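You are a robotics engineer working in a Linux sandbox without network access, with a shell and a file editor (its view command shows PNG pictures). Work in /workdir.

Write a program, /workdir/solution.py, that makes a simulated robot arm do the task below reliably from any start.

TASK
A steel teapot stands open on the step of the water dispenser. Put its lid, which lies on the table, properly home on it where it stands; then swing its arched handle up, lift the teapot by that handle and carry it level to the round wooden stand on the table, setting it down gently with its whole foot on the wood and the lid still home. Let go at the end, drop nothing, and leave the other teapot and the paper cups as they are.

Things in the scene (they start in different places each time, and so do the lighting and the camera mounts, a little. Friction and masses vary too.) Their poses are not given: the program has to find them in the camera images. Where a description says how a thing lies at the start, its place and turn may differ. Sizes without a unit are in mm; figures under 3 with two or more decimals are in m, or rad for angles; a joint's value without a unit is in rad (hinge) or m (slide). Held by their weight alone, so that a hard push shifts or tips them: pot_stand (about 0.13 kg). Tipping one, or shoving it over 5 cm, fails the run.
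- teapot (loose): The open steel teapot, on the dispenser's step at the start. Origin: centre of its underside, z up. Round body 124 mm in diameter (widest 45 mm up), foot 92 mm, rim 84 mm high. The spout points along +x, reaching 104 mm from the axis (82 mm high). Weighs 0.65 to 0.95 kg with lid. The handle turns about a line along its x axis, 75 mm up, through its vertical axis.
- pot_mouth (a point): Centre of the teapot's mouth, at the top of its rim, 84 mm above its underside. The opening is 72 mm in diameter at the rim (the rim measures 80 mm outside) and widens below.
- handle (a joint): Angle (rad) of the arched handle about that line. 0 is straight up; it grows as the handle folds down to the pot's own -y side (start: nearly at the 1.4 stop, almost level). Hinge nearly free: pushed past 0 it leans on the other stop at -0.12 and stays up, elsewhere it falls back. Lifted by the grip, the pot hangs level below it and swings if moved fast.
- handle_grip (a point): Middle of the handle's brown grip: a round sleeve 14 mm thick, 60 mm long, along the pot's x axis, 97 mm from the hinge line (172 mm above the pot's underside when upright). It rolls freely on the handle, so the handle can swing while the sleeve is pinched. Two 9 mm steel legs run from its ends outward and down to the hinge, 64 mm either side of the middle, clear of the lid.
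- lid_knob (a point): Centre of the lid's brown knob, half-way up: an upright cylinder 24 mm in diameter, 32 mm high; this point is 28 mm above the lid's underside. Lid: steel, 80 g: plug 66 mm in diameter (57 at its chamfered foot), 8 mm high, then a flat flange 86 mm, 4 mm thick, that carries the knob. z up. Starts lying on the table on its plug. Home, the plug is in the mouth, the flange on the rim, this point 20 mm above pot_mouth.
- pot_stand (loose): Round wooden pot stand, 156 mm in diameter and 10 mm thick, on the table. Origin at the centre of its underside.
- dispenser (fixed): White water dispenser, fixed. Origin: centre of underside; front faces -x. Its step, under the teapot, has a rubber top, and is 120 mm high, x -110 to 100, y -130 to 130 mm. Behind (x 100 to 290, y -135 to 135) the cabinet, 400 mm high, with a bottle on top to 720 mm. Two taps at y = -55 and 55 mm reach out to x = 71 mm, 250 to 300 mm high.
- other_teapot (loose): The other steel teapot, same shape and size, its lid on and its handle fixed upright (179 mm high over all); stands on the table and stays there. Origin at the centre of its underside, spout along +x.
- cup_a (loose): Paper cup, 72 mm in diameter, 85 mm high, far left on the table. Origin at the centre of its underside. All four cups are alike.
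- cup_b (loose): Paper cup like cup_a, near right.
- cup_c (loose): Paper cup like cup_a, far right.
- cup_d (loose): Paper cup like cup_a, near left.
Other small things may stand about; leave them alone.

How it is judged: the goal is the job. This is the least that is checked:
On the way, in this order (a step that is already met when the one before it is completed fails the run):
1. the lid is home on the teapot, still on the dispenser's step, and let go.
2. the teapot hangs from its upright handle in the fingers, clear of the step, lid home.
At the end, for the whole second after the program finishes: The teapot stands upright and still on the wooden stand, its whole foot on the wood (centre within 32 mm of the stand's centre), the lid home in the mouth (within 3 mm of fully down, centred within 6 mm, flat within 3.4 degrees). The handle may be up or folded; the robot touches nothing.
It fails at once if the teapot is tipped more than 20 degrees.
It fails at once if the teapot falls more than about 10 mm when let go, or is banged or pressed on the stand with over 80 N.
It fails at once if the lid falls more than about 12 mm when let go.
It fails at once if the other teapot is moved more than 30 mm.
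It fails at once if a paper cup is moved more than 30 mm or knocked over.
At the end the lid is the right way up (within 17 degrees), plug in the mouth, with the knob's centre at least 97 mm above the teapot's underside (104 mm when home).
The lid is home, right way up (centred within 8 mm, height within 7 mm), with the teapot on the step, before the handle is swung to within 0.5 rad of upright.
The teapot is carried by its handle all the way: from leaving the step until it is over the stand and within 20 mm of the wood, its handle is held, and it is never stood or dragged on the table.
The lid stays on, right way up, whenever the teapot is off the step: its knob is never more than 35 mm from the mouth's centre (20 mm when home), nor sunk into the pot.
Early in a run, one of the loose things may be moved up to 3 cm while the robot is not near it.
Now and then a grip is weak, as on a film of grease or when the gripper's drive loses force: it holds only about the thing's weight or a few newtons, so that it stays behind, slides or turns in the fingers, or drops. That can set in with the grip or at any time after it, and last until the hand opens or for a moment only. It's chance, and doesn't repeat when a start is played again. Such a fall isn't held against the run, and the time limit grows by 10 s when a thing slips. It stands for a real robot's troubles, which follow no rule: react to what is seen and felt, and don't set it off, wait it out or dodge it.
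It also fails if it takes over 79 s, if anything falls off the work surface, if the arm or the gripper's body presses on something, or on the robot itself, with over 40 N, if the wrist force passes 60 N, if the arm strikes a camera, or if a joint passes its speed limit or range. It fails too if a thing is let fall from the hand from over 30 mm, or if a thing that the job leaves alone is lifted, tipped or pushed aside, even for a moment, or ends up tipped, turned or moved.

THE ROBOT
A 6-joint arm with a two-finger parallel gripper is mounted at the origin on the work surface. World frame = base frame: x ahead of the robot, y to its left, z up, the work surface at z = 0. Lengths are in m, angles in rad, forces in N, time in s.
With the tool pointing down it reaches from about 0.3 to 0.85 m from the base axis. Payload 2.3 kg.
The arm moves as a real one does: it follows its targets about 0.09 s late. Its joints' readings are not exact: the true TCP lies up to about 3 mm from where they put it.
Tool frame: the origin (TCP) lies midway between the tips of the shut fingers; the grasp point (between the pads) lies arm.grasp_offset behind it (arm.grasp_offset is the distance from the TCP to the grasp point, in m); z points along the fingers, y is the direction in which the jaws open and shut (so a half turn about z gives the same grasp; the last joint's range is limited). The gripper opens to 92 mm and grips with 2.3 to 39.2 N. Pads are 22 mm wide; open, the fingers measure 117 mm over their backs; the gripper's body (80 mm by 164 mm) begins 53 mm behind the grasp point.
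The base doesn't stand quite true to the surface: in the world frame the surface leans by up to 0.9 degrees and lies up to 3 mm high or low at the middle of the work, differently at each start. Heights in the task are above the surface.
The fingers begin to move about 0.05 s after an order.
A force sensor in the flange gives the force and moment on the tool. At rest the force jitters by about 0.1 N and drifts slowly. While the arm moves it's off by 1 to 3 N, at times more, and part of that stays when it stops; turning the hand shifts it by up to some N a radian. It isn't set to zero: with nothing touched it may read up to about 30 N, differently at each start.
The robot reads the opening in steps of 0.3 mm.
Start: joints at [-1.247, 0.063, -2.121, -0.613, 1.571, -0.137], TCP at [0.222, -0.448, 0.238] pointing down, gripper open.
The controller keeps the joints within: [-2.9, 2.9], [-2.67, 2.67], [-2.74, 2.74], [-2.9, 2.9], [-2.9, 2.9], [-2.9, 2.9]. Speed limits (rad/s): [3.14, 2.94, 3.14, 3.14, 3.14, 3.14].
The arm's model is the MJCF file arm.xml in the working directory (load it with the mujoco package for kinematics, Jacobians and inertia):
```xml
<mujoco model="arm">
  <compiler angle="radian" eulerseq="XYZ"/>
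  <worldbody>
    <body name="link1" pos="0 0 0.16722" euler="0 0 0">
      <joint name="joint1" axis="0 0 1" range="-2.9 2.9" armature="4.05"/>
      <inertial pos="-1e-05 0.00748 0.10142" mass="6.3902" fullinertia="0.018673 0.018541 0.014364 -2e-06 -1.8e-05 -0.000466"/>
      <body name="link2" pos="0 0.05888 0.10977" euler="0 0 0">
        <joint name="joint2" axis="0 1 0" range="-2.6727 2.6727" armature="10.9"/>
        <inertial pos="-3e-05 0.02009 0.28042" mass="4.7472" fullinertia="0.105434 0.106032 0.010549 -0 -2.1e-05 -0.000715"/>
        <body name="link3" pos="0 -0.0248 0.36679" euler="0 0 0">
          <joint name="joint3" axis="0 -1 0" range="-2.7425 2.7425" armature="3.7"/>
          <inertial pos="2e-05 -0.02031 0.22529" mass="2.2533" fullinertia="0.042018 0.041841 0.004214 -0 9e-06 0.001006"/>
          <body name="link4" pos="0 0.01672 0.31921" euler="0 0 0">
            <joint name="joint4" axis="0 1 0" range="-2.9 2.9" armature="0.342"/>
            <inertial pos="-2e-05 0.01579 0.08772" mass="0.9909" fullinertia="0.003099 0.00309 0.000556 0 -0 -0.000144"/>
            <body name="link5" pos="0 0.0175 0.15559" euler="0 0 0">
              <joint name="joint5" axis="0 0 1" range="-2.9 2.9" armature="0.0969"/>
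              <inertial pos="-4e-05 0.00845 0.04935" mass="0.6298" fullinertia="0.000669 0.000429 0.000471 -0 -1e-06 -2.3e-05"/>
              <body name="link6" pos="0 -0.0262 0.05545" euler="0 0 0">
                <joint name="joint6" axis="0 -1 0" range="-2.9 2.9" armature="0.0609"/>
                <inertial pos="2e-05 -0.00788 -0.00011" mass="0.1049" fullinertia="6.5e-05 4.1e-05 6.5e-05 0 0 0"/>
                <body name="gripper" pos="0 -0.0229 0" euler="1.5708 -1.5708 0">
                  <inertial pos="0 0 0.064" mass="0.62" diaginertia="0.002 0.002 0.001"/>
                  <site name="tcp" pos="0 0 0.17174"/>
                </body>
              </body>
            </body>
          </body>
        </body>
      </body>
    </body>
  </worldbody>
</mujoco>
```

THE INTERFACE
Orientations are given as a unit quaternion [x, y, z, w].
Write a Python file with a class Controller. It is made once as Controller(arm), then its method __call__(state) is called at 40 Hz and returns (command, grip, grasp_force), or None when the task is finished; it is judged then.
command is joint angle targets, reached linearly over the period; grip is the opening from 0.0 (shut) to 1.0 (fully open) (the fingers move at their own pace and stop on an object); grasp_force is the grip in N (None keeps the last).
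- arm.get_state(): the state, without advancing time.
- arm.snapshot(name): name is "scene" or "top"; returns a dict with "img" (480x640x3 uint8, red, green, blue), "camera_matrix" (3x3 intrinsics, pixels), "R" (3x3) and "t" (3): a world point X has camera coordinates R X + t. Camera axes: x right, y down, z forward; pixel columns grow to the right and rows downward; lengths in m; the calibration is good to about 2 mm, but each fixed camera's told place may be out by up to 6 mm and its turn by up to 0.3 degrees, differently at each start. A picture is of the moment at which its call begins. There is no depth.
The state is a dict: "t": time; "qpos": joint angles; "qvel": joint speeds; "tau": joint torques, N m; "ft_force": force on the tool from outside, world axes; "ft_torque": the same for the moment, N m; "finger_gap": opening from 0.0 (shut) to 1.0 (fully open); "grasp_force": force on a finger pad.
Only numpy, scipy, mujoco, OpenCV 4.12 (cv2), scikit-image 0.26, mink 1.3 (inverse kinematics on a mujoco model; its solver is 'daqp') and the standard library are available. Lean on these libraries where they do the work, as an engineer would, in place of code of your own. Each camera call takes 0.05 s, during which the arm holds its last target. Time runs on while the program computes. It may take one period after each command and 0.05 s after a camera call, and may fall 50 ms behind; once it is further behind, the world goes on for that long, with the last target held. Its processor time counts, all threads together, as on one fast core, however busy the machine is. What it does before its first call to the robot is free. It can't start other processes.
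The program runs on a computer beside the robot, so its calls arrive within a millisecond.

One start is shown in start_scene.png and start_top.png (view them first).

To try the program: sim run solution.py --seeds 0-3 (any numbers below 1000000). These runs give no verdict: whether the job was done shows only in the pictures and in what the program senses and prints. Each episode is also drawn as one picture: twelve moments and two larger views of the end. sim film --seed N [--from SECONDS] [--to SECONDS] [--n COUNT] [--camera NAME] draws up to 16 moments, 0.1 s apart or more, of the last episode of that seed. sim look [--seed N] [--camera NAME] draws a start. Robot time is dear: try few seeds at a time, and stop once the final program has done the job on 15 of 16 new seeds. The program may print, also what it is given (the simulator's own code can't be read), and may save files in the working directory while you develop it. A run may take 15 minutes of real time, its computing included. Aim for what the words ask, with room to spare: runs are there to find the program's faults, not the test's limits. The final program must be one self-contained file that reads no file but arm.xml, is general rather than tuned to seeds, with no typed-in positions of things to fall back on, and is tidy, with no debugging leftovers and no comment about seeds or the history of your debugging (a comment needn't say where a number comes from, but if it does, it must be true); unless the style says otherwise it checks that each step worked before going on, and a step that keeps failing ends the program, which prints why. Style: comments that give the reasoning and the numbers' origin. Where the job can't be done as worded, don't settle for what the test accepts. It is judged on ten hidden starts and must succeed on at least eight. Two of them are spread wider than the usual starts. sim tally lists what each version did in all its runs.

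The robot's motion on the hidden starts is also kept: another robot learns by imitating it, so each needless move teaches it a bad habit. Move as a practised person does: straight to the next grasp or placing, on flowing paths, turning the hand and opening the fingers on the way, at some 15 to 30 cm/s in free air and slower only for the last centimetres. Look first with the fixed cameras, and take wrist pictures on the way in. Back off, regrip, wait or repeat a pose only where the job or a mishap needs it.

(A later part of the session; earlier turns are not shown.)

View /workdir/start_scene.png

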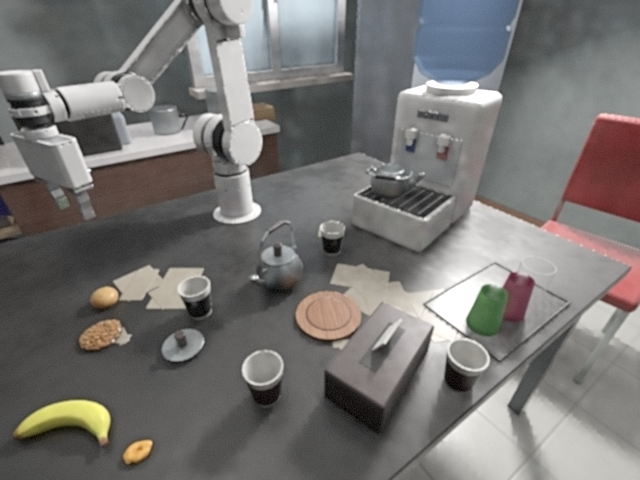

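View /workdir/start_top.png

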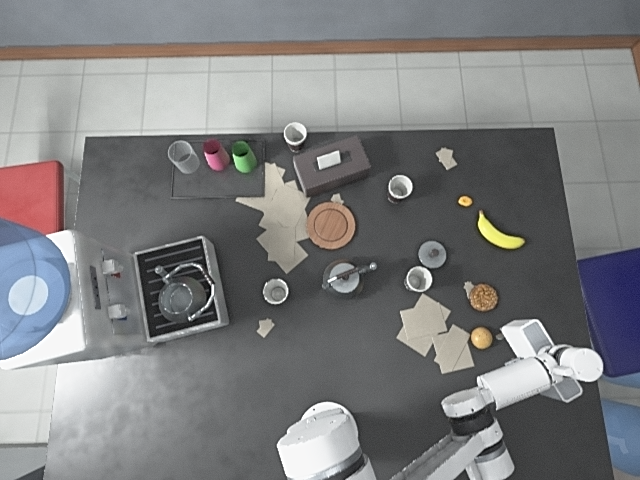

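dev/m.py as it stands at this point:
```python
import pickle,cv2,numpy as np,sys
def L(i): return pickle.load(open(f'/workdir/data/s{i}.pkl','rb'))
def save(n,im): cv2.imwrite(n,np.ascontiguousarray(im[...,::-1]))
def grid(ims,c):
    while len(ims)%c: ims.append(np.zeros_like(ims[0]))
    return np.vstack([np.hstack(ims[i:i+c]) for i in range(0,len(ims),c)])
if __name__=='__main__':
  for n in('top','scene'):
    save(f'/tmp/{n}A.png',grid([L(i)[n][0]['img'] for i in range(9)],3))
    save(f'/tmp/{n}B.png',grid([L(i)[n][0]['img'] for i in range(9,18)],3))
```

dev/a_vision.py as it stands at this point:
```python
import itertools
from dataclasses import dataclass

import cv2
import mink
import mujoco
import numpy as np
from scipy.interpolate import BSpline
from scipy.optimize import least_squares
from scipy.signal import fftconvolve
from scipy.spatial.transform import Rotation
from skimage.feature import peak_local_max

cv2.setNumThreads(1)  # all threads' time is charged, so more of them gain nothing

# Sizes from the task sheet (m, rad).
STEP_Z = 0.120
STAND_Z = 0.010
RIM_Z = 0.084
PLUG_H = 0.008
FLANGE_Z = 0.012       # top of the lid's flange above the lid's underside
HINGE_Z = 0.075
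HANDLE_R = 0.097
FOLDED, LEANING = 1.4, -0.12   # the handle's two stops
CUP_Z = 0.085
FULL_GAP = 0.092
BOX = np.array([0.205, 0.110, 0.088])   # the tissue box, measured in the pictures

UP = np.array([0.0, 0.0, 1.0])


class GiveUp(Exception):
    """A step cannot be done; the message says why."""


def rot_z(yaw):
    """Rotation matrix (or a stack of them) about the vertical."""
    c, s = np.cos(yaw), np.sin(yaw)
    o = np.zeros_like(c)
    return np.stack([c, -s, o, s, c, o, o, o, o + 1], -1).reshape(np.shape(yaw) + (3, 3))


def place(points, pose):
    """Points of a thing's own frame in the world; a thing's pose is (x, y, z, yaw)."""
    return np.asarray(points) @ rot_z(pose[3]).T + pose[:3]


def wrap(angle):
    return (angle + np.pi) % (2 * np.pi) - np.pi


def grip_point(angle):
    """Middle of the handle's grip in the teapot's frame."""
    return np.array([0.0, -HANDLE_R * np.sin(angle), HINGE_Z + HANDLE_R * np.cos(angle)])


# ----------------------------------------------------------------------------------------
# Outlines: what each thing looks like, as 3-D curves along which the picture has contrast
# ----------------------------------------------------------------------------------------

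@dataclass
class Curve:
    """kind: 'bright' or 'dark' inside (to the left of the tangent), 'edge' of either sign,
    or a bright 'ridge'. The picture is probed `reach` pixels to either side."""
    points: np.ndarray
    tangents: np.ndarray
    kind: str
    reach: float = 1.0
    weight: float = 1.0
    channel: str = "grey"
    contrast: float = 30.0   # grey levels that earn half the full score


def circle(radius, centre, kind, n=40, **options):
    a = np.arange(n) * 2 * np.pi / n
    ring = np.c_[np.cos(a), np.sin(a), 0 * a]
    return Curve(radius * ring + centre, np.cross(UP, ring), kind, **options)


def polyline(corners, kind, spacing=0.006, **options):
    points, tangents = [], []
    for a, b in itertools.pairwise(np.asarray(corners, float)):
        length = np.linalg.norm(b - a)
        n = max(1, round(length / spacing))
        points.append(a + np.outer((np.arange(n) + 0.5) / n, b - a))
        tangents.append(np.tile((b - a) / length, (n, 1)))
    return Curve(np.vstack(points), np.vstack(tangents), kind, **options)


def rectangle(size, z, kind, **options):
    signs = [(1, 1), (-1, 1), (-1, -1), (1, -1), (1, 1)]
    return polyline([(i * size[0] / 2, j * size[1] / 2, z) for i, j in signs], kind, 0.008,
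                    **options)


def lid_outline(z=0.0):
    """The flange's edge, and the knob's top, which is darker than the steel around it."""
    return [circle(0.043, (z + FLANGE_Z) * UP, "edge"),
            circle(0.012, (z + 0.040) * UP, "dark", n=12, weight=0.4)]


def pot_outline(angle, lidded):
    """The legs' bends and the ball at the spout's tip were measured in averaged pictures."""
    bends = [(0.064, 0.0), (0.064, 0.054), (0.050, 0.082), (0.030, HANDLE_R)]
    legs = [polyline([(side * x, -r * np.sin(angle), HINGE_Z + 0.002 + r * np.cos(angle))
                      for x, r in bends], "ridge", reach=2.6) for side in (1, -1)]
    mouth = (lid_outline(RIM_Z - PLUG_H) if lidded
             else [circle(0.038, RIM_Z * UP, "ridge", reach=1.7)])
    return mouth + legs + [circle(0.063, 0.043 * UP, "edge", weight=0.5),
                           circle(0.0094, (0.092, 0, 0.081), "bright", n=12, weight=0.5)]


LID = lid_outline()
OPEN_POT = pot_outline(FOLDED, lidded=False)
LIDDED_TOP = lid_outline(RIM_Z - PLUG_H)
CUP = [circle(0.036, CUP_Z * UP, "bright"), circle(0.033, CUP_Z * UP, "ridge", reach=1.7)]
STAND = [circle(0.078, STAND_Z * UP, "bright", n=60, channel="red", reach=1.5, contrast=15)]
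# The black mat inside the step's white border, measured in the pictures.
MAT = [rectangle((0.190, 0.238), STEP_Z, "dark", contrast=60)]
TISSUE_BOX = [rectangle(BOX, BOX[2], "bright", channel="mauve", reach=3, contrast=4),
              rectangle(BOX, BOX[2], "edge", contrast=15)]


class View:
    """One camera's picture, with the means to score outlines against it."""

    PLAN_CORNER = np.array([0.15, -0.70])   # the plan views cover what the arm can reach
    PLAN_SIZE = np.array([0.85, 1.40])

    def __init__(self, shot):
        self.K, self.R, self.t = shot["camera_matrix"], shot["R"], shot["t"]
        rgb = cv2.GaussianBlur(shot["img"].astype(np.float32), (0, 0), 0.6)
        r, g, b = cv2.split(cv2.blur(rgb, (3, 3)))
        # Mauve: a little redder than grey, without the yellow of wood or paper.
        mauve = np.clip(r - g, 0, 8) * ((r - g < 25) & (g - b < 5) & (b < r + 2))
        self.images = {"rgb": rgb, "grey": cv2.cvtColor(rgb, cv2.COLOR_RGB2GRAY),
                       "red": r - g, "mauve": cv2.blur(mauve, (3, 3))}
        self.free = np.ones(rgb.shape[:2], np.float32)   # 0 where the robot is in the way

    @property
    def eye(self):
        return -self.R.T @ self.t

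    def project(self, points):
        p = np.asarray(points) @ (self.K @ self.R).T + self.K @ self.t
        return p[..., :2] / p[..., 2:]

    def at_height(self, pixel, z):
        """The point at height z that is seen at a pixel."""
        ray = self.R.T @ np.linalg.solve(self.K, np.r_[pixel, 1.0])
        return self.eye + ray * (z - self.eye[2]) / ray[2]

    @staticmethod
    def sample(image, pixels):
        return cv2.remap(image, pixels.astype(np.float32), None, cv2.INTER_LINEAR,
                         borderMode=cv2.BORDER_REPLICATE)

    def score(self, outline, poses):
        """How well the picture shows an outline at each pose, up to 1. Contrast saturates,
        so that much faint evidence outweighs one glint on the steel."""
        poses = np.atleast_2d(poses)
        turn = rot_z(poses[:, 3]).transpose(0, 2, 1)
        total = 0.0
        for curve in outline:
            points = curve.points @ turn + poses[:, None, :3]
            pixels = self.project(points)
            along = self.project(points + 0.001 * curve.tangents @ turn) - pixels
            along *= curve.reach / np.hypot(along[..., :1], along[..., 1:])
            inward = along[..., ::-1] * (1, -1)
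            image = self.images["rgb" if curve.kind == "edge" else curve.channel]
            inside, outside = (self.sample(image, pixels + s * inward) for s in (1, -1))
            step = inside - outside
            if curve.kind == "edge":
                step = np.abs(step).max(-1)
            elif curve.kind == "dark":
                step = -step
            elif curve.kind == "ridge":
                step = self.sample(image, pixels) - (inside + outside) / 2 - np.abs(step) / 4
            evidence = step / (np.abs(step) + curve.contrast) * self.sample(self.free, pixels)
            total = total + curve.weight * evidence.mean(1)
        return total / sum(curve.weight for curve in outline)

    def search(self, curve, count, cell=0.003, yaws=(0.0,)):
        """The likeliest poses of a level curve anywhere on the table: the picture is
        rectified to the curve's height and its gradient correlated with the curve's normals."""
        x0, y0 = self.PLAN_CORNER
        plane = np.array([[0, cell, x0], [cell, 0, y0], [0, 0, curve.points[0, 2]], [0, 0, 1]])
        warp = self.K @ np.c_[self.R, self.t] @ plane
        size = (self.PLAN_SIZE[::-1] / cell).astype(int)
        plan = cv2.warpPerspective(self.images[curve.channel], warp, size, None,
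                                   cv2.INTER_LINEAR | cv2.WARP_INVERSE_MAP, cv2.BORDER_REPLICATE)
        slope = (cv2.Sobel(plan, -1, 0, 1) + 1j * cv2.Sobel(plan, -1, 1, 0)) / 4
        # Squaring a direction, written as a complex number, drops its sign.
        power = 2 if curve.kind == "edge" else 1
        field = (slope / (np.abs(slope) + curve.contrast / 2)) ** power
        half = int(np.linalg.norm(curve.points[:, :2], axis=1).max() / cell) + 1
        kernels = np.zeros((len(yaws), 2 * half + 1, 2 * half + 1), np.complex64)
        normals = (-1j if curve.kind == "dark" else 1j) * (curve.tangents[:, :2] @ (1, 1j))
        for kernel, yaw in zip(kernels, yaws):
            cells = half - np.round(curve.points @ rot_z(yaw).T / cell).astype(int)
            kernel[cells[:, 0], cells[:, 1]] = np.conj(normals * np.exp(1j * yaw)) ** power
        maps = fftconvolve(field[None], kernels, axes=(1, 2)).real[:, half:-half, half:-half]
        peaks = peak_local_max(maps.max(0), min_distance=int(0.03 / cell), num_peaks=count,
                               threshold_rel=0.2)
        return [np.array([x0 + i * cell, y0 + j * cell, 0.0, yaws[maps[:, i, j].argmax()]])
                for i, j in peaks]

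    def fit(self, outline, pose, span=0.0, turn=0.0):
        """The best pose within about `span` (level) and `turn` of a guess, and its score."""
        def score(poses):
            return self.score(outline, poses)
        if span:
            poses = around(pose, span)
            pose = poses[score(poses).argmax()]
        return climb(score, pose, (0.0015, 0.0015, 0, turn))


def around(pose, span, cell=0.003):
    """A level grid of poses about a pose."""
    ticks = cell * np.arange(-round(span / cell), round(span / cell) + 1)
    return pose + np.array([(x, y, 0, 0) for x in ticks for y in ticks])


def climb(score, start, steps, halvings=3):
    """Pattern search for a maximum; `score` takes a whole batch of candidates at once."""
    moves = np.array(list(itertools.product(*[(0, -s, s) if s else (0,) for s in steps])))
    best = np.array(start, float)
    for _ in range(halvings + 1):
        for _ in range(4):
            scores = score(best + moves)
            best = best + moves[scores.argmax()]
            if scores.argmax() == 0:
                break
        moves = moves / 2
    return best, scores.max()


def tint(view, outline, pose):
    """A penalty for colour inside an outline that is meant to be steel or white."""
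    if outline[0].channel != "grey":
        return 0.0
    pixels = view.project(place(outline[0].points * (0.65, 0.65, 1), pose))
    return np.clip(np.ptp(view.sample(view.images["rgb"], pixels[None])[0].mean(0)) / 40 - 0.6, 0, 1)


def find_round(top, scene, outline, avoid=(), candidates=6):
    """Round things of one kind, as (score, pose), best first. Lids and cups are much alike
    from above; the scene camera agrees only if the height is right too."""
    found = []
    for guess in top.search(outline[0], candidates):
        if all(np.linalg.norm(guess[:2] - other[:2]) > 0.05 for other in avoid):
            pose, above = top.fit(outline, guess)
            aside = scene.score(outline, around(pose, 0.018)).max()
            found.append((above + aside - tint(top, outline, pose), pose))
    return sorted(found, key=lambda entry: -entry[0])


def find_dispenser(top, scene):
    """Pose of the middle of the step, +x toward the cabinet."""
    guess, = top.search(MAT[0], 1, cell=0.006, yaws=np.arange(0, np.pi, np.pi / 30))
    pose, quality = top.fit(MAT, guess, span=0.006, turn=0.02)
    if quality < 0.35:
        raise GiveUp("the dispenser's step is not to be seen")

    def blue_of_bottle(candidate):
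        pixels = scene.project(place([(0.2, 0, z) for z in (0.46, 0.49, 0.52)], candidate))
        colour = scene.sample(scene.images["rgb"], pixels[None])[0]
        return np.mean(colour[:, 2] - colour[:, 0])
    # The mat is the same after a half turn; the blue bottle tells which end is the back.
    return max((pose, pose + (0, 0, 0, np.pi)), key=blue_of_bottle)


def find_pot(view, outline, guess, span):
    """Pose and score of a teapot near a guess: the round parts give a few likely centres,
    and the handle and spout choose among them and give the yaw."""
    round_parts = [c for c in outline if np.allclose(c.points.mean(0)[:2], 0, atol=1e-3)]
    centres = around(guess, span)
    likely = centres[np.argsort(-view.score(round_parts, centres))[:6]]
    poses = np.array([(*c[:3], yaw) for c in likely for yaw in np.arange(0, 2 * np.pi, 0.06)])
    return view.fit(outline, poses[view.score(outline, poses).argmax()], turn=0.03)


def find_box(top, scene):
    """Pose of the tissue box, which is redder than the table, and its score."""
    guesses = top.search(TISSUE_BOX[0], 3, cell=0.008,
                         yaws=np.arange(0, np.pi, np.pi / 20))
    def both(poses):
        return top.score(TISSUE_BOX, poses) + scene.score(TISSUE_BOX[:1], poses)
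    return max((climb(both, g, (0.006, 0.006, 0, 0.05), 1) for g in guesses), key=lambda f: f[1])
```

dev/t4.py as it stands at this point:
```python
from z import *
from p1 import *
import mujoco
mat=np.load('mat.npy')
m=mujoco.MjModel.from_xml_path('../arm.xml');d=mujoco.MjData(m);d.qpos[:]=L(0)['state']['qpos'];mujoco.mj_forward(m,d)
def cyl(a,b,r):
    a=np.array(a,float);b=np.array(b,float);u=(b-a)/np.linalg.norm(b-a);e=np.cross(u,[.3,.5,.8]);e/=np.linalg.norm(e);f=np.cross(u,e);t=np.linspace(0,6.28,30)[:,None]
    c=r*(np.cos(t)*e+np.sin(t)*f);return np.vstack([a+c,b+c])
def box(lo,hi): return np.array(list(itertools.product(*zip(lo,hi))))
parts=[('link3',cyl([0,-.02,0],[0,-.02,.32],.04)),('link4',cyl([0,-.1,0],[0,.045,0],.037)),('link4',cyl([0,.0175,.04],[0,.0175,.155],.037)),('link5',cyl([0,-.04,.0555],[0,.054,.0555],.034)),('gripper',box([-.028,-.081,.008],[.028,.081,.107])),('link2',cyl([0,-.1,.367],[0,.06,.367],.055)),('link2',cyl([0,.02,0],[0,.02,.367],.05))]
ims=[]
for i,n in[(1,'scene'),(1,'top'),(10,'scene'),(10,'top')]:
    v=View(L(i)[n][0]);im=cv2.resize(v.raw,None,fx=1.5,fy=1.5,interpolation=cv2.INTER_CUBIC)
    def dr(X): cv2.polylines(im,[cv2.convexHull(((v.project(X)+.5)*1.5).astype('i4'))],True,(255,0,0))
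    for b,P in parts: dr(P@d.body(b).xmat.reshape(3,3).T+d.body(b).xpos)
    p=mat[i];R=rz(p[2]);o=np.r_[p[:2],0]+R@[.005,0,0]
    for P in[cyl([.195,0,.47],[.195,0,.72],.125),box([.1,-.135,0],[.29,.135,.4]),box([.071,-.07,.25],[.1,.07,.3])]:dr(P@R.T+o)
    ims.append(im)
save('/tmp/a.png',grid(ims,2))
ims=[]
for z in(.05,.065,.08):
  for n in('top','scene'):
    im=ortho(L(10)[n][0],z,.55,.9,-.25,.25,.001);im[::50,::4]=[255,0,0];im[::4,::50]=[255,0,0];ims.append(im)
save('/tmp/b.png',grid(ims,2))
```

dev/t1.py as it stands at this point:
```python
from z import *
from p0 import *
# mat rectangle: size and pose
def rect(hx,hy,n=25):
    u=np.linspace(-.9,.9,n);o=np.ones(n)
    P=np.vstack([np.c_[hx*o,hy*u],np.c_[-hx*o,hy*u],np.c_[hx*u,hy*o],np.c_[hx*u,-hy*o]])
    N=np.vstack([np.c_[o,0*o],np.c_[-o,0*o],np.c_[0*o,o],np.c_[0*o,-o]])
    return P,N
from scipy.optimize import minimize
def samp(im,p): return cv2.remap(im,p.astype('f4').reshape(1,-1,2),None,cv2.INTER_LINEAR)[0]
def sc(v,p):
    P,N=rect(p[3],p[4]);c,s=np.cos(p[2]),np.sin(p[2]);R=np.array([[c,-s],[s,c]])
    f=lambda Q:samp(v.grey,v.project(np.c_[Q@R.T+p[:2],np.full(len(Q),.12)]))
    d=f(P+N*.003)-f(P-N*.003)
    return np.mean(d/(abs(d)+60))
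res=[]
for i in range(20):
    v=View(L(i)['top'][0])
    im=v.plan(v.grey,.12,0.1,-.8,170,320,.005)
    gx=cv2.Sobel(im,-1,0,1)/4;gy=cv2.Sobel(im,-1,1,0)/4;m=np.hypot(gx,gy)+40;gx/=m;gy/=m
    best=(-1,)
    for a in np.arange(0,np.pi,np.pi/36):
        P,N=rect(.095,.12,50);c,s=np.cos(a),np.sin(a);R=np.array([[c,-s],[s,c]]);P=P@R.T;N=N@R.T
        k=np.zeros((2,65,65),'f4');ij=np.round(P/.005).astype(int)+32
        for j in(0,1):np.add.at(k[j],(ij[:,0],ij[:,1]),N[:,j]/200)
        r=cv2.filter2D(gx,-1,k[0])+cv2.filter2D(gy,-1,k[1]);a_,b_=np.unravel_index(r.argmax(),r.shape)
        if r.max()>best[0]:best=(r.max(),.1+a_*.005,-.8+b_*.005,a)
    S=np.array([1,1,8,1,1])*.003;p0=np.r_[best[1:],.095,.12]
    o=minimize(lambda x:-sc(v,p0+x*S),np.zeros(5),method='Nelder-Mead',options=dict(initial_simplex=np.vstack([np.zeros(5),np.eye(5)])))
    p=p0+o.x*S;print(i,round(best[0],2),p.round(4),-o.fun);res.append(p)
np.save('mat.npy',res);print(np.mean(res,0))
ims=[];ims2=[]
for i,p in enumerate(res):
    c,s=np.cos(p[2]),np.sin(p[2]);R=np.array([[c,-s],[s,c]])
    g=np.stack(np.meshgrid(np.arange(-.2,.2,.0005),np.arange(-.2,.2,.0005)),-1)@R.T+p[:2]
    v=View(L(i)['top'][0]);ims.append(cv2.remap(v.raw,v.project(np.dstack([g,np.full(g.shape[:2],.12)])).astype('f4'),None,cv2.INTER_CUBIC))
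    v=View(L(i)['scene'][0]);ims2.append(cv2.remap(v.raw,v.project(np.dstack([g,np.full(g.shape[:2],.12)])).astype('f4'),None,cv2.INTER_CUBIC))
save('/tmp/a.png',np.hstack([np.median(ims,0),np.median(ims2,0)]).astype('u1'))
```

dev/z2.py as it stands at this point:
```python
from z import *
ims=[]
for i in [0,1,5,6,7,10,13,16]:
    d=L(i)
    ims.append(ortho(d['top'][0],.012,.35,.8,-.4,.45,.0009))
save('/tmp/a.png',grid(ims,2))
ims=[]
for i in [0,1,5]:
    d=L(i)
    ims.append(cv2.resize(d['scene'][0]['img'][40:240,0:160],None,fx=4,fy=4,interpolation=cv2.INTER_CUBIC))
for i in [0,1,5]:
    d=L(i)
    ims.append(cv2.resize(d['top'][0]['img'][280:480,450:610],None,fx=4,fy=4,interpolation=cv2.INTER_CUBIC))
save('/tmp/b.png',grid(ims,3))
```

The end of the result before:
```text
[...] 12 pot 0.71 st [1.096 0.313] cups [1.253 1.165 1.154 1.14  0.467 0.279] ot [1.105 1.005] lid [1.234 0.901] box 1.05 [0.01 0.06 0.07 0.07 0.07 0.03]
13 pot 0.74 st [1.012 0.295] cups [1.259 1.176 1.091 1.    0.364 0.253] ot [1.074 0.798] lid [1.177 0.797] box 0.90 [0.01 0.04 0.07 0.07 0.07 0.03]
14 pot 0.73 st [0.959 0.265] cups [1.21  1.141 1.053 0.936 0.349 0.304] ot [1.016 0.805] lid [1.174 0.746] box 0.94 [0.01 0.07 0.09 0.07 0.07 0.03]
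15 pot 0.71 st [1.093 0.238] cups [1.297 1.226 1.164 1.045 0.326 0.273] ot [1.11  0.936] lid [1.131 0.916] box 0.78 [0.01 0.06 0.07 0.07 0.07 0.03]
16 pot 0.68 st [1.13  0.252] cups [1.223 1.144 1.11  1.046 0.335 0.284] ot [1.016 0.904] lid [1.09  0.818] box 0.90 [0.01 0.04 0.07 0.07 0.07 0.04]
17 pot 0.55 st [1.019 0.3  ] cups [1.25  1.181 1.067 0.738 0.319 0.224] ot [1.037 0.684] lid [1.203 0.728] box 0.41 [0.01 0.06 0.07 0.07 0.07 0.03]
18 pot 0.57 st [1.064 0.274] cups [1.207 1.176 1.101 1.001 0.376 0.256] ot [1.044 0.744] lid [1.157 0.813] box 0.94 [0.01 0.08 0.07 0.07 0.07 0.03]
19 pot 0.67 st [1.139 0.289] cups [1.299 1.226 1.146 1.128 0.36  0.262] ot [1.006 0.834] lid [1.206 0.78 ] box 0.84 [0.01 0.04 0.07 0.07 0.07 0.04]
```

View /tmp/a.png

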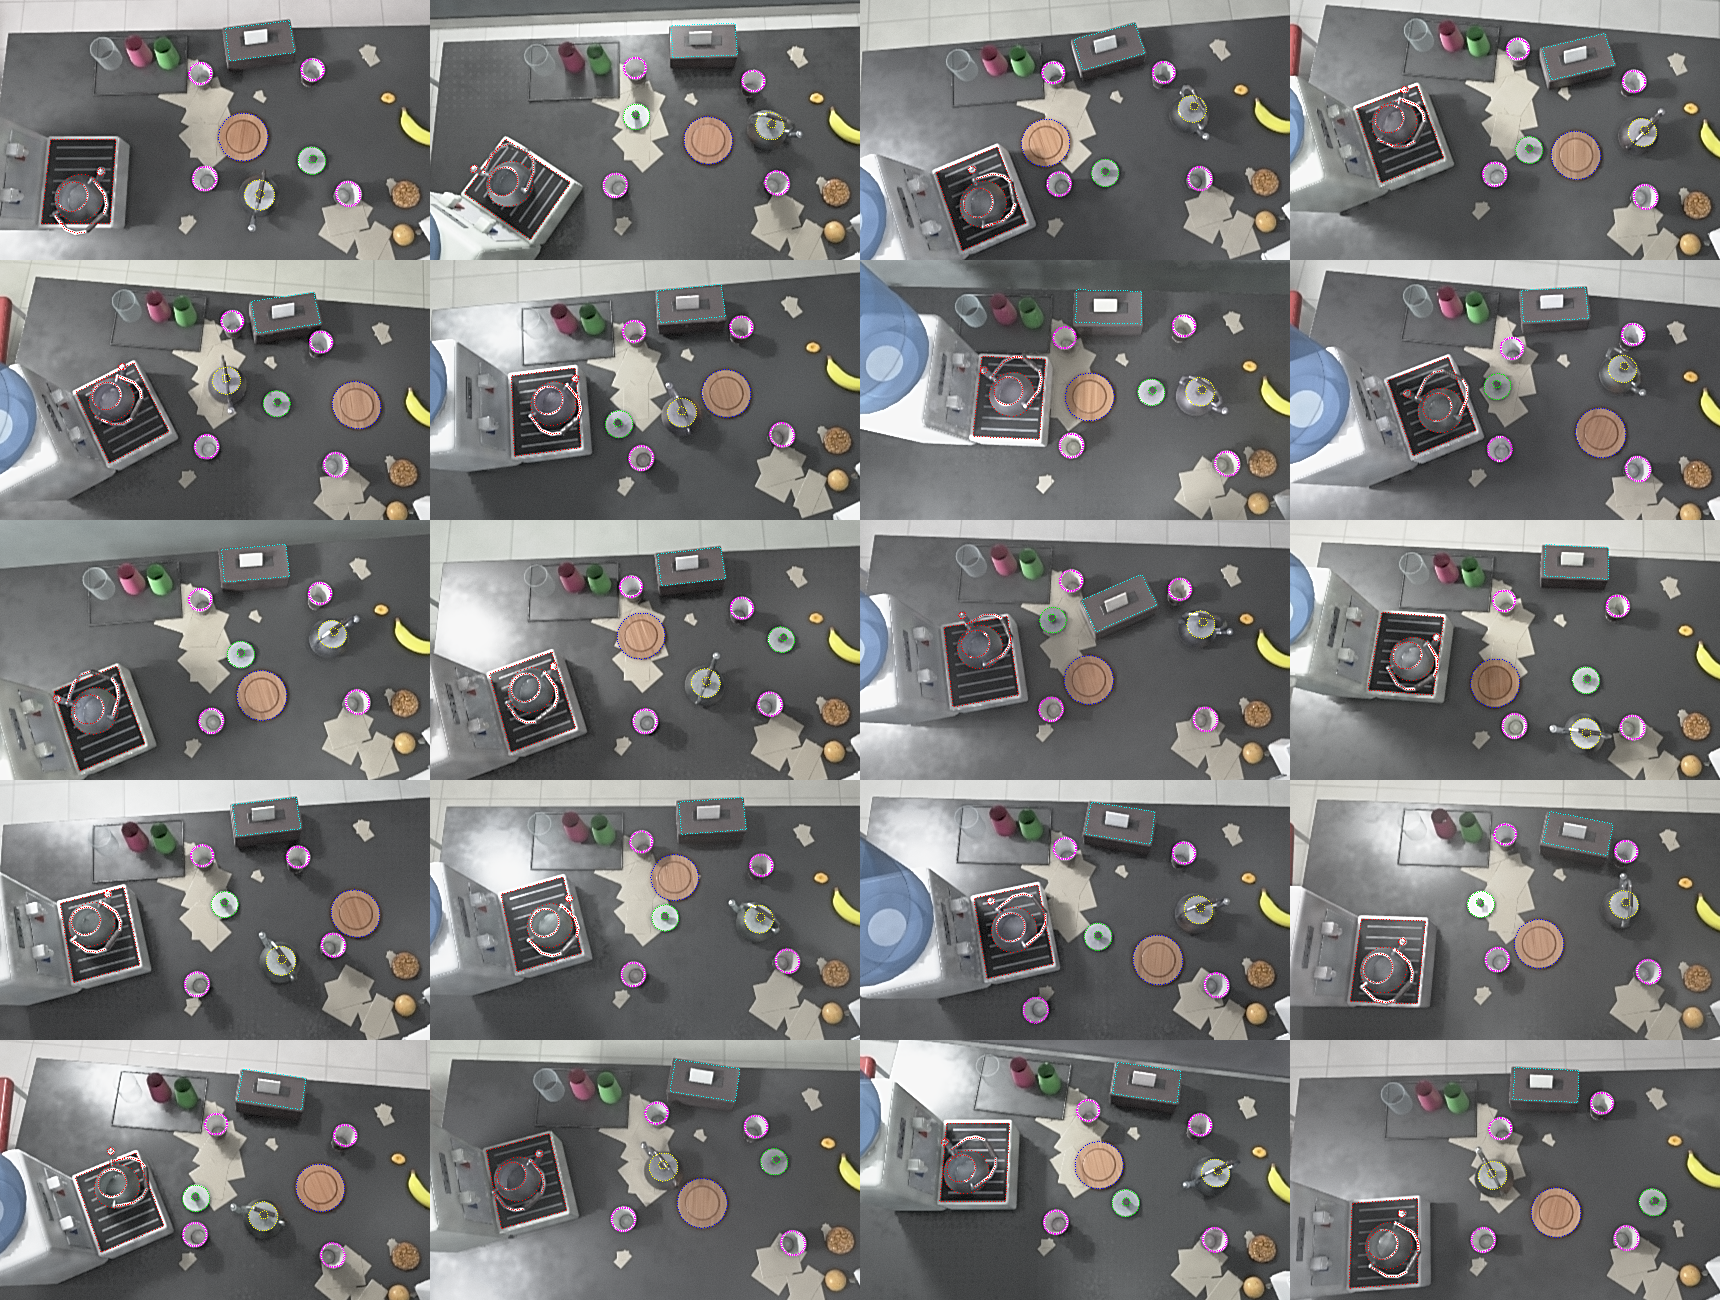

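```bash
cd /workdir/dev; python - <<'E'
s=open('a_vision.py').read()
a=s.index("        plan = cv2.warpPerspective");b=s.index("        half = int(")
s=s[:a]+'''        plan = cv2.warpPerspective(self.image_for(curve), warp, size, None,
                                   cv2.INTER_LINEAR | cv2.WARP_INVERSE_MAP, cv2.BORDER_REPLICATE)
        slope = np.atleast_3d(cv2.Sobel(plan, -1, 0, 1) + 1j * cv2.Sobel(plan, -1, 1, 0)) / 4
        # Squaring a direction, written as a complex number, drops its sign.
        power = 2 if curve.kind == "edge" else 1
        field = ((slope / (np.abs(slope) + curve.contrast / 2)) ** power).sum(-1)
'''+s[b:]
s=s.replace('''self.images["rgb" if curve.kind == "edge" else curve.channel]
            inside''','''self.image_for(curve)
            inside''')
s=s.replace('''    @staticmethod
    def sample''','''    def image_for(self, curve):
        return self.images["rgb" if curve.kind == "edge" else curve.channel]

    @staticmethod
    def sample''')
s=s.replace('''

def around(''','''
    def sight(self, outline, pose, span=6):
        """Slide an outline up to `span` pixels across the picture to where it fits best.
        Returns the shift in pixels and the score."""
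        depth = self.R[2] @ (pose[:3] + outline[0].points.mean(0) @ rot_z(pose[3]).T) + self.t[2]
        per_pixel = np.c_[self.R[:2] * depth / self.K[0, 0], (0, 0)]

        def score(shifts):
            return self.score(outline, pose + shifts @ per_pixel)
        shifts = around(np.zeros(4), span, 1.0)[:, :2]
        return climb(score, shifts[score(shifts).argmax()], (0.5, 0.5), 2)


def around(''',1)
open('a_vision.py','w').write(s)
E
cat > t6.py <<'E'
from m import *
from a_vision import *
from scipy.optimize import minimize
np.set_printoptions(suppress=True,precision=2,linewidth=200)
m=mujoco.MjModel.from_xml_path('../arm.xml');dd=mujoco.MjData(m)
def hand_outline(v,T,R,x,top):
    hx,hy,r,z0,z1,cr,cz=x
    a=np.linspace(0,np.pi/2,4)
    P=np.array([(sx*(hx-r+r*np.cos(t)),sy*(hy-r+r*np.sin(t)),-z) for sx in(1,-1) for sy in(1,-1) for t in a for z in(z0,z1)])@R.T+T
    h=cv2.convexHull(v.project(P).astype('f4'),clockwise=True,returnPoints=False)[:,0]
    c=circle(cr,(0,0,0),'edge',n=30,weight=.5);c.points=c.points+T-R[:,2]*cz
    return [polyline(P[np.r_[h,h[0]]],'edge',.008)]+([c] if top else [])
D=[]
for i in range(20):
    d=L(i);dd.qpos[:]=d['state']['qpos'];mujoco.mj_forward(m,dd)
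    for n in('top','scene'):
        v=View(d[n][0]);D.append((v,dd.site_xpos[0].copy(),dd.site_xmat[0].reshape(3,3).copy(),n=='top'))
def fit(x): return [v.sight(hand_outline(v,T,R,x,t),np.zeros(4)) for v,T,R,t in D]
x=np.array([.028,.081,.008,.0645,.163,.030,.275])
def pose(v,T,s):
    return np.r_[s@v.R[:2]*(v.R[2]@T+v.t[2])/v.K[0,0],0]
for it in range(4):
    F=fit(x);sh=np.array([f[0] for f in F]);print(x*1e3,sh[::2].mean(0),sh[1::2].mean(0),sh[::2].std(0),sh[1::2].std(0),np.array([f[1] for f in F]).reshape(-1,2).T)
    sh[::2]-=sh[::2].mean(0);sh[1::2]-=sh[1::2].mean(0)
    f=lambda y:-np.mean([v.score(hand_outline(v,T,R,x+y*.001,t),pose(v,T+[0,0,.13],s))[0] for (v,T,R,t),s in zip(D,sh)])
    o=minimize(f,np.zeros(7),method='Nelder-Mead',options=dict(maxfev=120,initial_simplex=np.vstack([np.zeros(7),np.eye(7)*2])));x=x+o.x*.001
ims=[]
for (v,T,R,t),s in list(zip(D,fit(x)))[:12]:
    c=v.project(T+[0,0,.15])-60;k=4
    im=cv2.warpAffine(v.images['rgb'].astype('u1'),np.array([[k,0,-k*c[0]],[0,k,-k*c[1]]]),(480,480),flags=cv2.INTER_CUBIC)
    for cu in hand_outline(v,T,R,x,t):
        for q in (v.project(cu.points)+s[0]-c)*k: cv2.circle(im,tuple(np.round(q).astype(int)),1,(255,0,0),-1)
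    ims.append(im)
save('/tmp/a.png',grid(ims,4))
E
python t6.py
```

View /tmp/a.png

```text
[ 28.   81.    8.   64.5 163.   30.  275. ] [-0.18 -0.49] [-2.12 -3.87] [1.76 1.64] [1.61 1.65] [[0.5  0.49 0.52 0.53 0.51 0.51 0.47 0.49 0.51 0.51 0.49 0.52 0.5  0.5  0.51 0.48 0.51 0.47 0.5  0.47]
 [0.36 0.41 0.38 0.43 0.37 0.48 0.39 0.45 0.42 0.42 0.37 0.37 0.4  0.4  0.44 0.48 0.41 0.47 0.42 0.43]]
[ 22.6   81.09   4.5   73.53 172.    28.29 277.2 ] [-0.52 -0.68] [1.84 0.12] [1.79 1.6 ] [1.78 1.74] [[0.61 0.59 0.62 0.62 0.62 0.62 0.58 0.61 0.6  0.62 0.6  0.63 0.61 0.62 0.63 0.6  0.63 0.59 0.63 0.62]
 [0.43 0.47 0.46 0.5  0.46 0.5  0.44 0.48 0.47 0.47 0.41 0.46 0.47 0.47 0.48 0.5  0.46 0.49 0.48 0.49]]
[ 22.56  81.35   4.55  72.04 172.07  28.27 278.25] [-0.54 -0.69] [ 1.63 -0.14] [1.78 1.6 ] [1.75 1.67] [[0.61 0.59 0.62 0.63 0.62 0.62 0.58 0.61 0.6  0.62 0.6  0.63 0.61 0.62 0.63 0.6  0.63 0.59 0.62 0.61]
 [0.44 0.46 0.46 0.5  0.47 0.52 0.45 0.49 0.48 0.47 0.42 0.45 0.48 0.48 0.47 0.51 0.47 0.5  0.47 0.5 ]]
[ 22.56  81.35   4.55  72.04 172.07  28.27 278.25] [-0.54 -0.69] [ 1.63 -0.14] [1.78 1.6 ] [1.75 1.67] [[0.61 0.59 0.62 0.63 0.62 0.62 0.58 0.61 0.6  0.62 0.6  0.63 0.61 0.62 0.63 0.6  0.63 0.59 0.62 0.61]
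 [0.44 0.46 0.46 0.5  0.47 0.52 0.45 0.49 0.48 0.47 0.42 0.45 0.48 0.48 0.47 0.51 0.47 0.5  0.47 0.5 ]]
```

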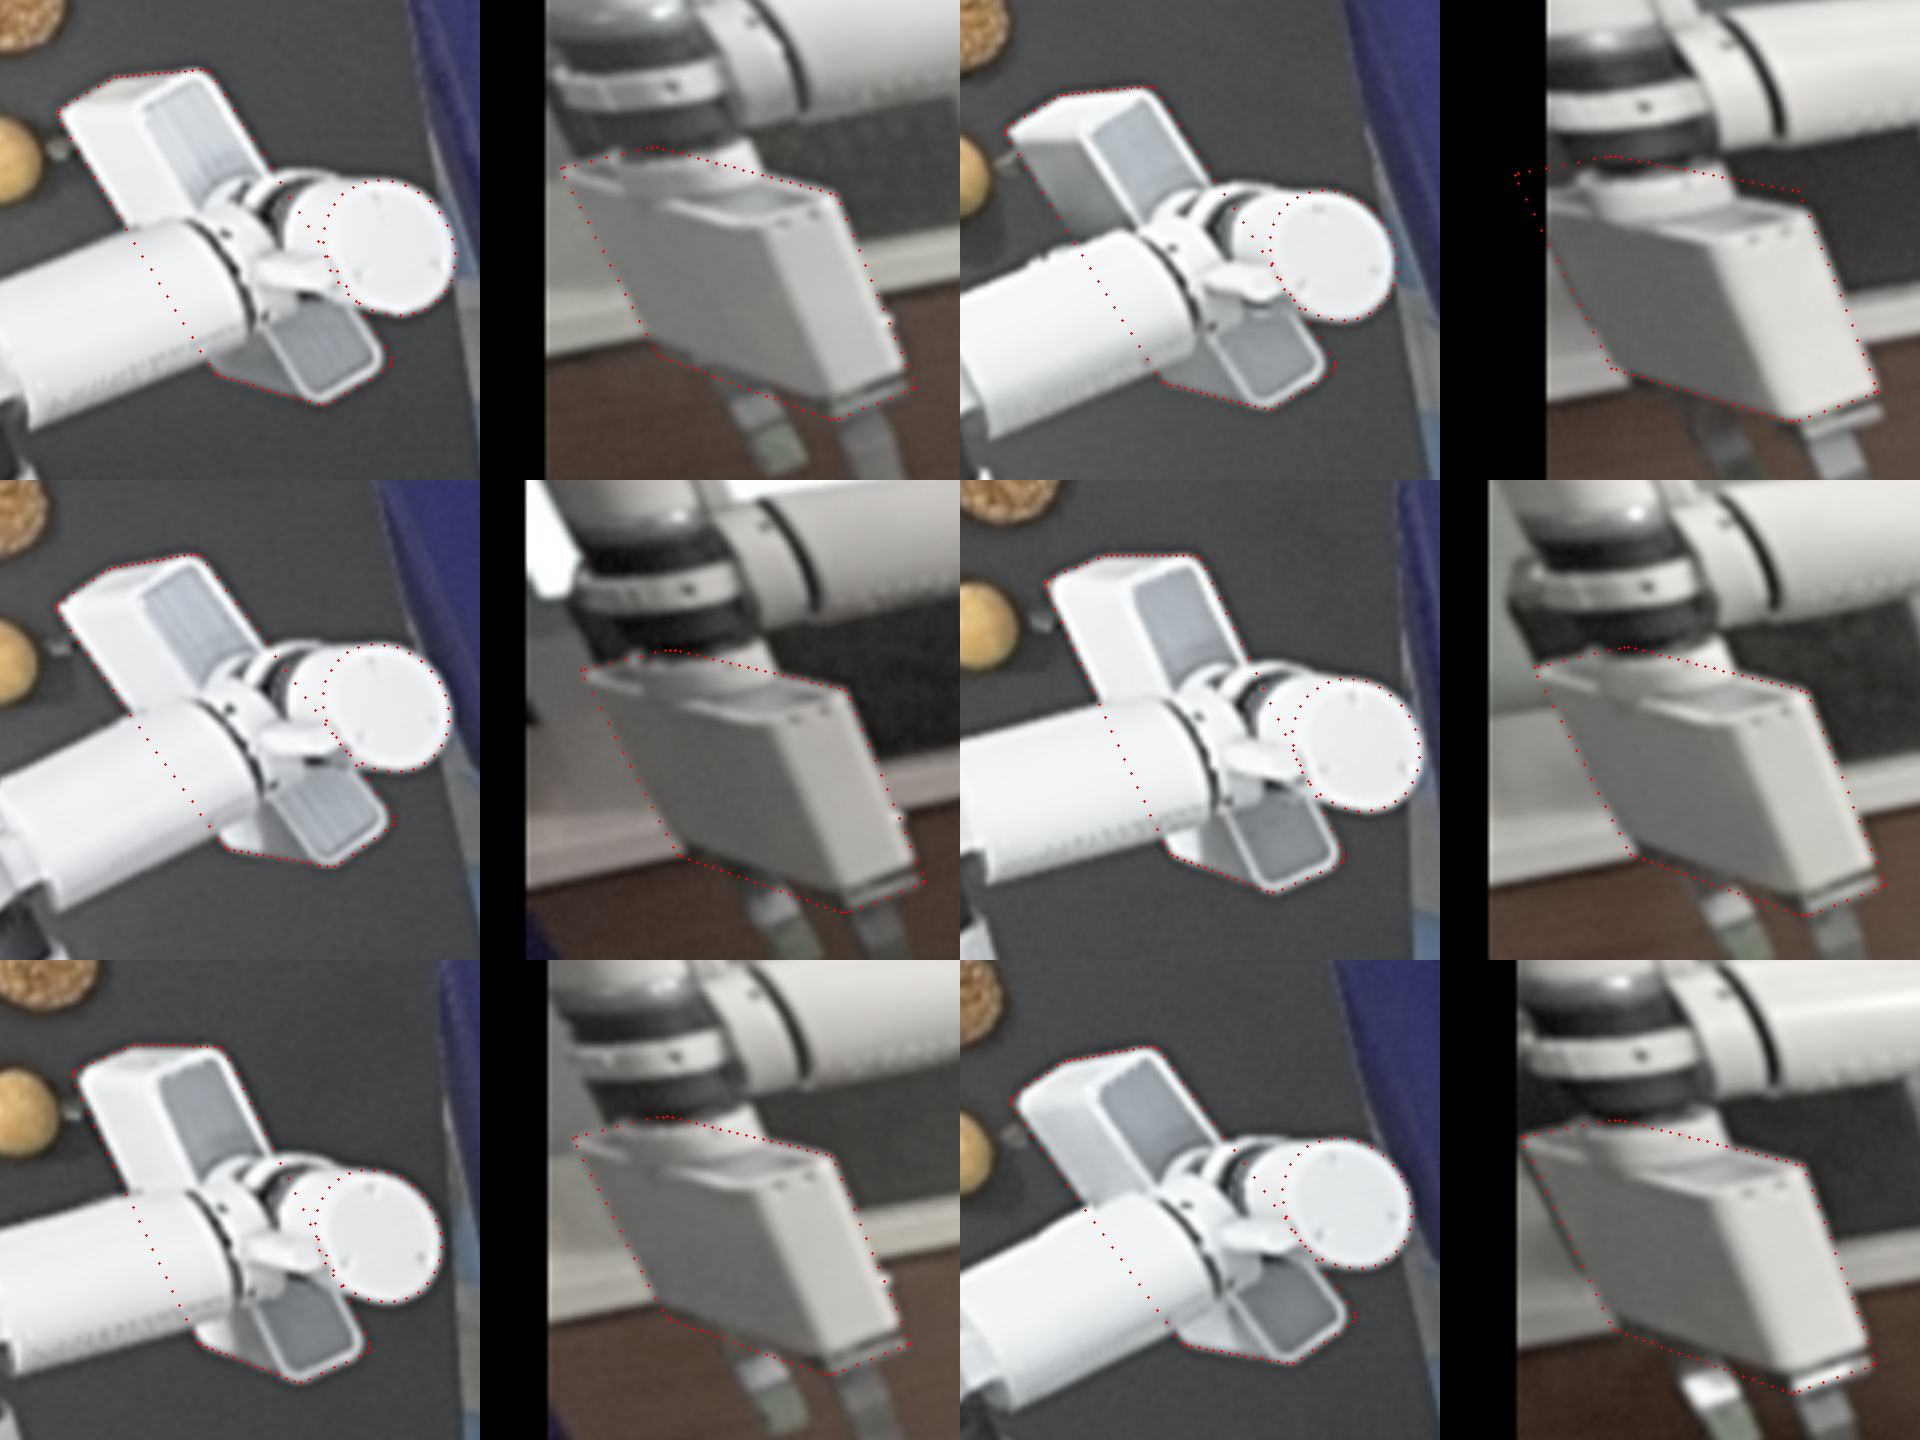

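```bash
cd /workdir/dev; cat > t7.py <<'E'
from m import *
from a_vision import *
import time
sp=mujoco.MjSpec.from_file('../arm.xml');G=mujoco.mjtGeom
arm=[('link3',G.mjGEOM_CAPSULE,.04,[0,-.02,0,0,-.02,.32]),('link4',G.mjGEOM_CYLINDER,.037,[0,-.12,0,0,.045,0]),('link4',G.mjGEOM_CYLINDER,.037,[0,.0175,.04,0,.0175,.155]),('link5',G.mjGEOM_CYLINDER,.036,[0,-.04,.0555,0,.054,.0555])]
for k,(b,t,r,f) in enumerate(arm): sp.body(b).add_geom(name=f'a{k}',type=t,size=[r,0,0],fromto=f)
sp.body('gripper').add_geom(name='a4',type=G.mjGEOM_BOX,size=[.04,.082,.054],pos=[0,0,.054])
b=sp.worldbody.add_body(mocap=True)
b.add_geom(name='o0',type=G.mjGEOM_BOX,size=[.095,.135,.2],pos=[.2,0,.2]);b.add_geom(name='o1',type=G.mjGEOM_CYLINDER,size=[.12,.15,0],pos=[.2,0,.57]);b.add_geom(name='o2',type=G.mjGEOM_BOX,size=[.015,.07,.025],pos=[.09,0,.275])
m=sp.compile();cfg=mink.Configuration(m);task=mink.FrameTask('tcp','site',1,1,lm_damping=0)
def ik(p,yaw,lean):
    R=rot_z(yaw)@Rotation.from_rotvec([np.pi+lean,0,0]).as_matrix()
    task.set_target(mink.SE3.from_rotation_and_translation(mink.SO3.from_matrix(R),p+R[:,2]*.0115))
    cfg.update(np.array([.6,.3,-1.7,-.4,1.57,.6-yaw]));t=time.time()
    for _ in range(10): cfg.integrate_inplace(mink.solve_ik(cfg,[task],1,'daqp',damping=1e-6),1)
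    ik.t=(time.time()-t)/10
    d=cfg.data
    D=np.array([[mujoco.mj_geomDistance(m,d,m.geom(f'a{i}').id,m.geom(f'o{j}').id,.3,None) for j in range(3)] for i in range(5)])
    return (D.min(1)*1e3).round().astype(int)
for i in range(20):
    d=L(i);T=View(d['top'][0]);S=View(d['scene'][0]);disp=find_dispenser(T,S);pot,q=find_pot(T,OPEN_POT,disp+[0,0,.12,0],.08)
    cfg.data.mocap_pos[0]=disp[:3];cfg.data.mocap_quat[0]=[np.cos(disp[3]/2),0,0,np.sin(disp[3]/2)]
    print(i,np.degrees(disp[3]).round(),ik(pot[:3]+[0,0,.135],disp[3],0),ik(place(grip_point(0),pot),wrap(pot[3]),0),ik(place(grip_point(0),pot),wrap(pot[3]),.2),cfg.q.round(2),round(ik.t*1e3,2))
E
python t7.py
```

```text
0 89.0 [280 244 143  72  57] [280 255 143  72  18] [300 274 179 101  37] [ 0.76  0.2  -1.97 -0.8   1.57  1.58] 0.29
1 145.0 [112  65  41  49  40] [131  89  41  49   1] [153 103  75  83   0] [ 0.68  0.38 -1.52 -0.23  1.75 -0.47] 0.27
2 108.0 [212 167  94  58  48] [223 180  94  58  12] [245 198 129  92  36] [ 0.54  0.03 -2.07 -0.6   1.76  0.36] 0.28
3 118.0 [164 115  60  51  42] [177 131  60  51   0] [193 144  94  75  20] [ 0.55  0.4  -1.65 -0.63  1.71  0.84] 0.32
4 124.0 [130  81  40  44  32] [144  97  40  44  16] [155 106  69  62  20] [ 0.52  0.32 -1.78 -0.67  1.7   0.85] 0.27
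5 92.0 [247 199 114  81  72] [247 207 114  81  46] [269 223 145 101  54] [ 0.45  0.33 -1.79 -0.75  1.61  1.39] 0.32
6 89.0 [216 169  91  60  51] [224 182  91  60  21] [224 179 103  82  31] [ 0.28  0.3  -1.61 -0.22  1.73 -0.64] 0.29
7 119.0 [175 128  86  74  62] [189 144  86  74  34] [201 152 101  96  44] [ 0.37  0.16 -1.76 -0.19  1.7  -0.9 ] 0.26
8 108.0 [208 160  81  53  45] [212 171  81  53   8] [215 170  98  78  21] [ 0.6   0.28 -1.64 -0.24  1.74 -0.58] 0.28
9 108.0 [207 158  84  63  54] [211 168  84  63  52] [223 176 108  74  52] [ 0.61  0.29 -1.85 -0.77  1.58  1.53] 0.27
10 102.0 [199 150  77  61  51] [200 156  77  61  12] [222 175 111  95  36] [ 0.41  0.36 -1.59 -0.36  1.77 -0.1 ] 0.28
11 89.0 [264 220 128  78  68] [267 231 128  78  30] [289 248 163 103  44] [ 0.52  0.29 -1.85 -0.77  1.6   1.43] 0.26
12 101.0 [202 153  70  42  33] [202 162  70  42   6] [226 179 103  64  14] [ 0.56  0.46 -1.6  -0.67  1.64  1.22] 0.28
13 106.0 [224 177 110  81  71] [235 190 110  81  39] [250 204 143 103  50] [ 0.5   0.3  -1.84 -0.75  1.64  1.23] 0.3
14 104.0 [179 131  73  54  46] [193 147  73  54  -1] [210 162  99  85  20] [ 0.3   0.11 -1.87 -0.33  1.76 -0.4 ] 0.3
15 90.0 [257 224 119  53  42] [257 234 119  53  -2] [292 254 157  84  19] [ 0.75  0.14 -2.05 -0.81  1.61  1.4 ] 0.28
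16 119.0 [163 114  66  64  54] [174 126  66  64   9] [198 148 103  96  31] [ 0.48  0.27 -1.77 -0.52  1.76  0.27] 0.28
17 107.0 [195 148  70  37  29] [205 163  70  37  12] [216 173 101  55   0] [ 0.64  0.44 -1.63 -0.7   1.59  1.45] 0.27
18 97.0 [218 178  93  39  27] [230 191  93  39  -6] [246 205 110  64   7] [ 0.54  0.34 -1.6  -0.34  1.77 -0.18] 0.38
19 93.0 [267 230 128  73  64] [267 237 128  73  18] [300 260 165 104   0] [ 0.69  0.09 -2.1  -0.8   1.65  1.19] 0.26
```

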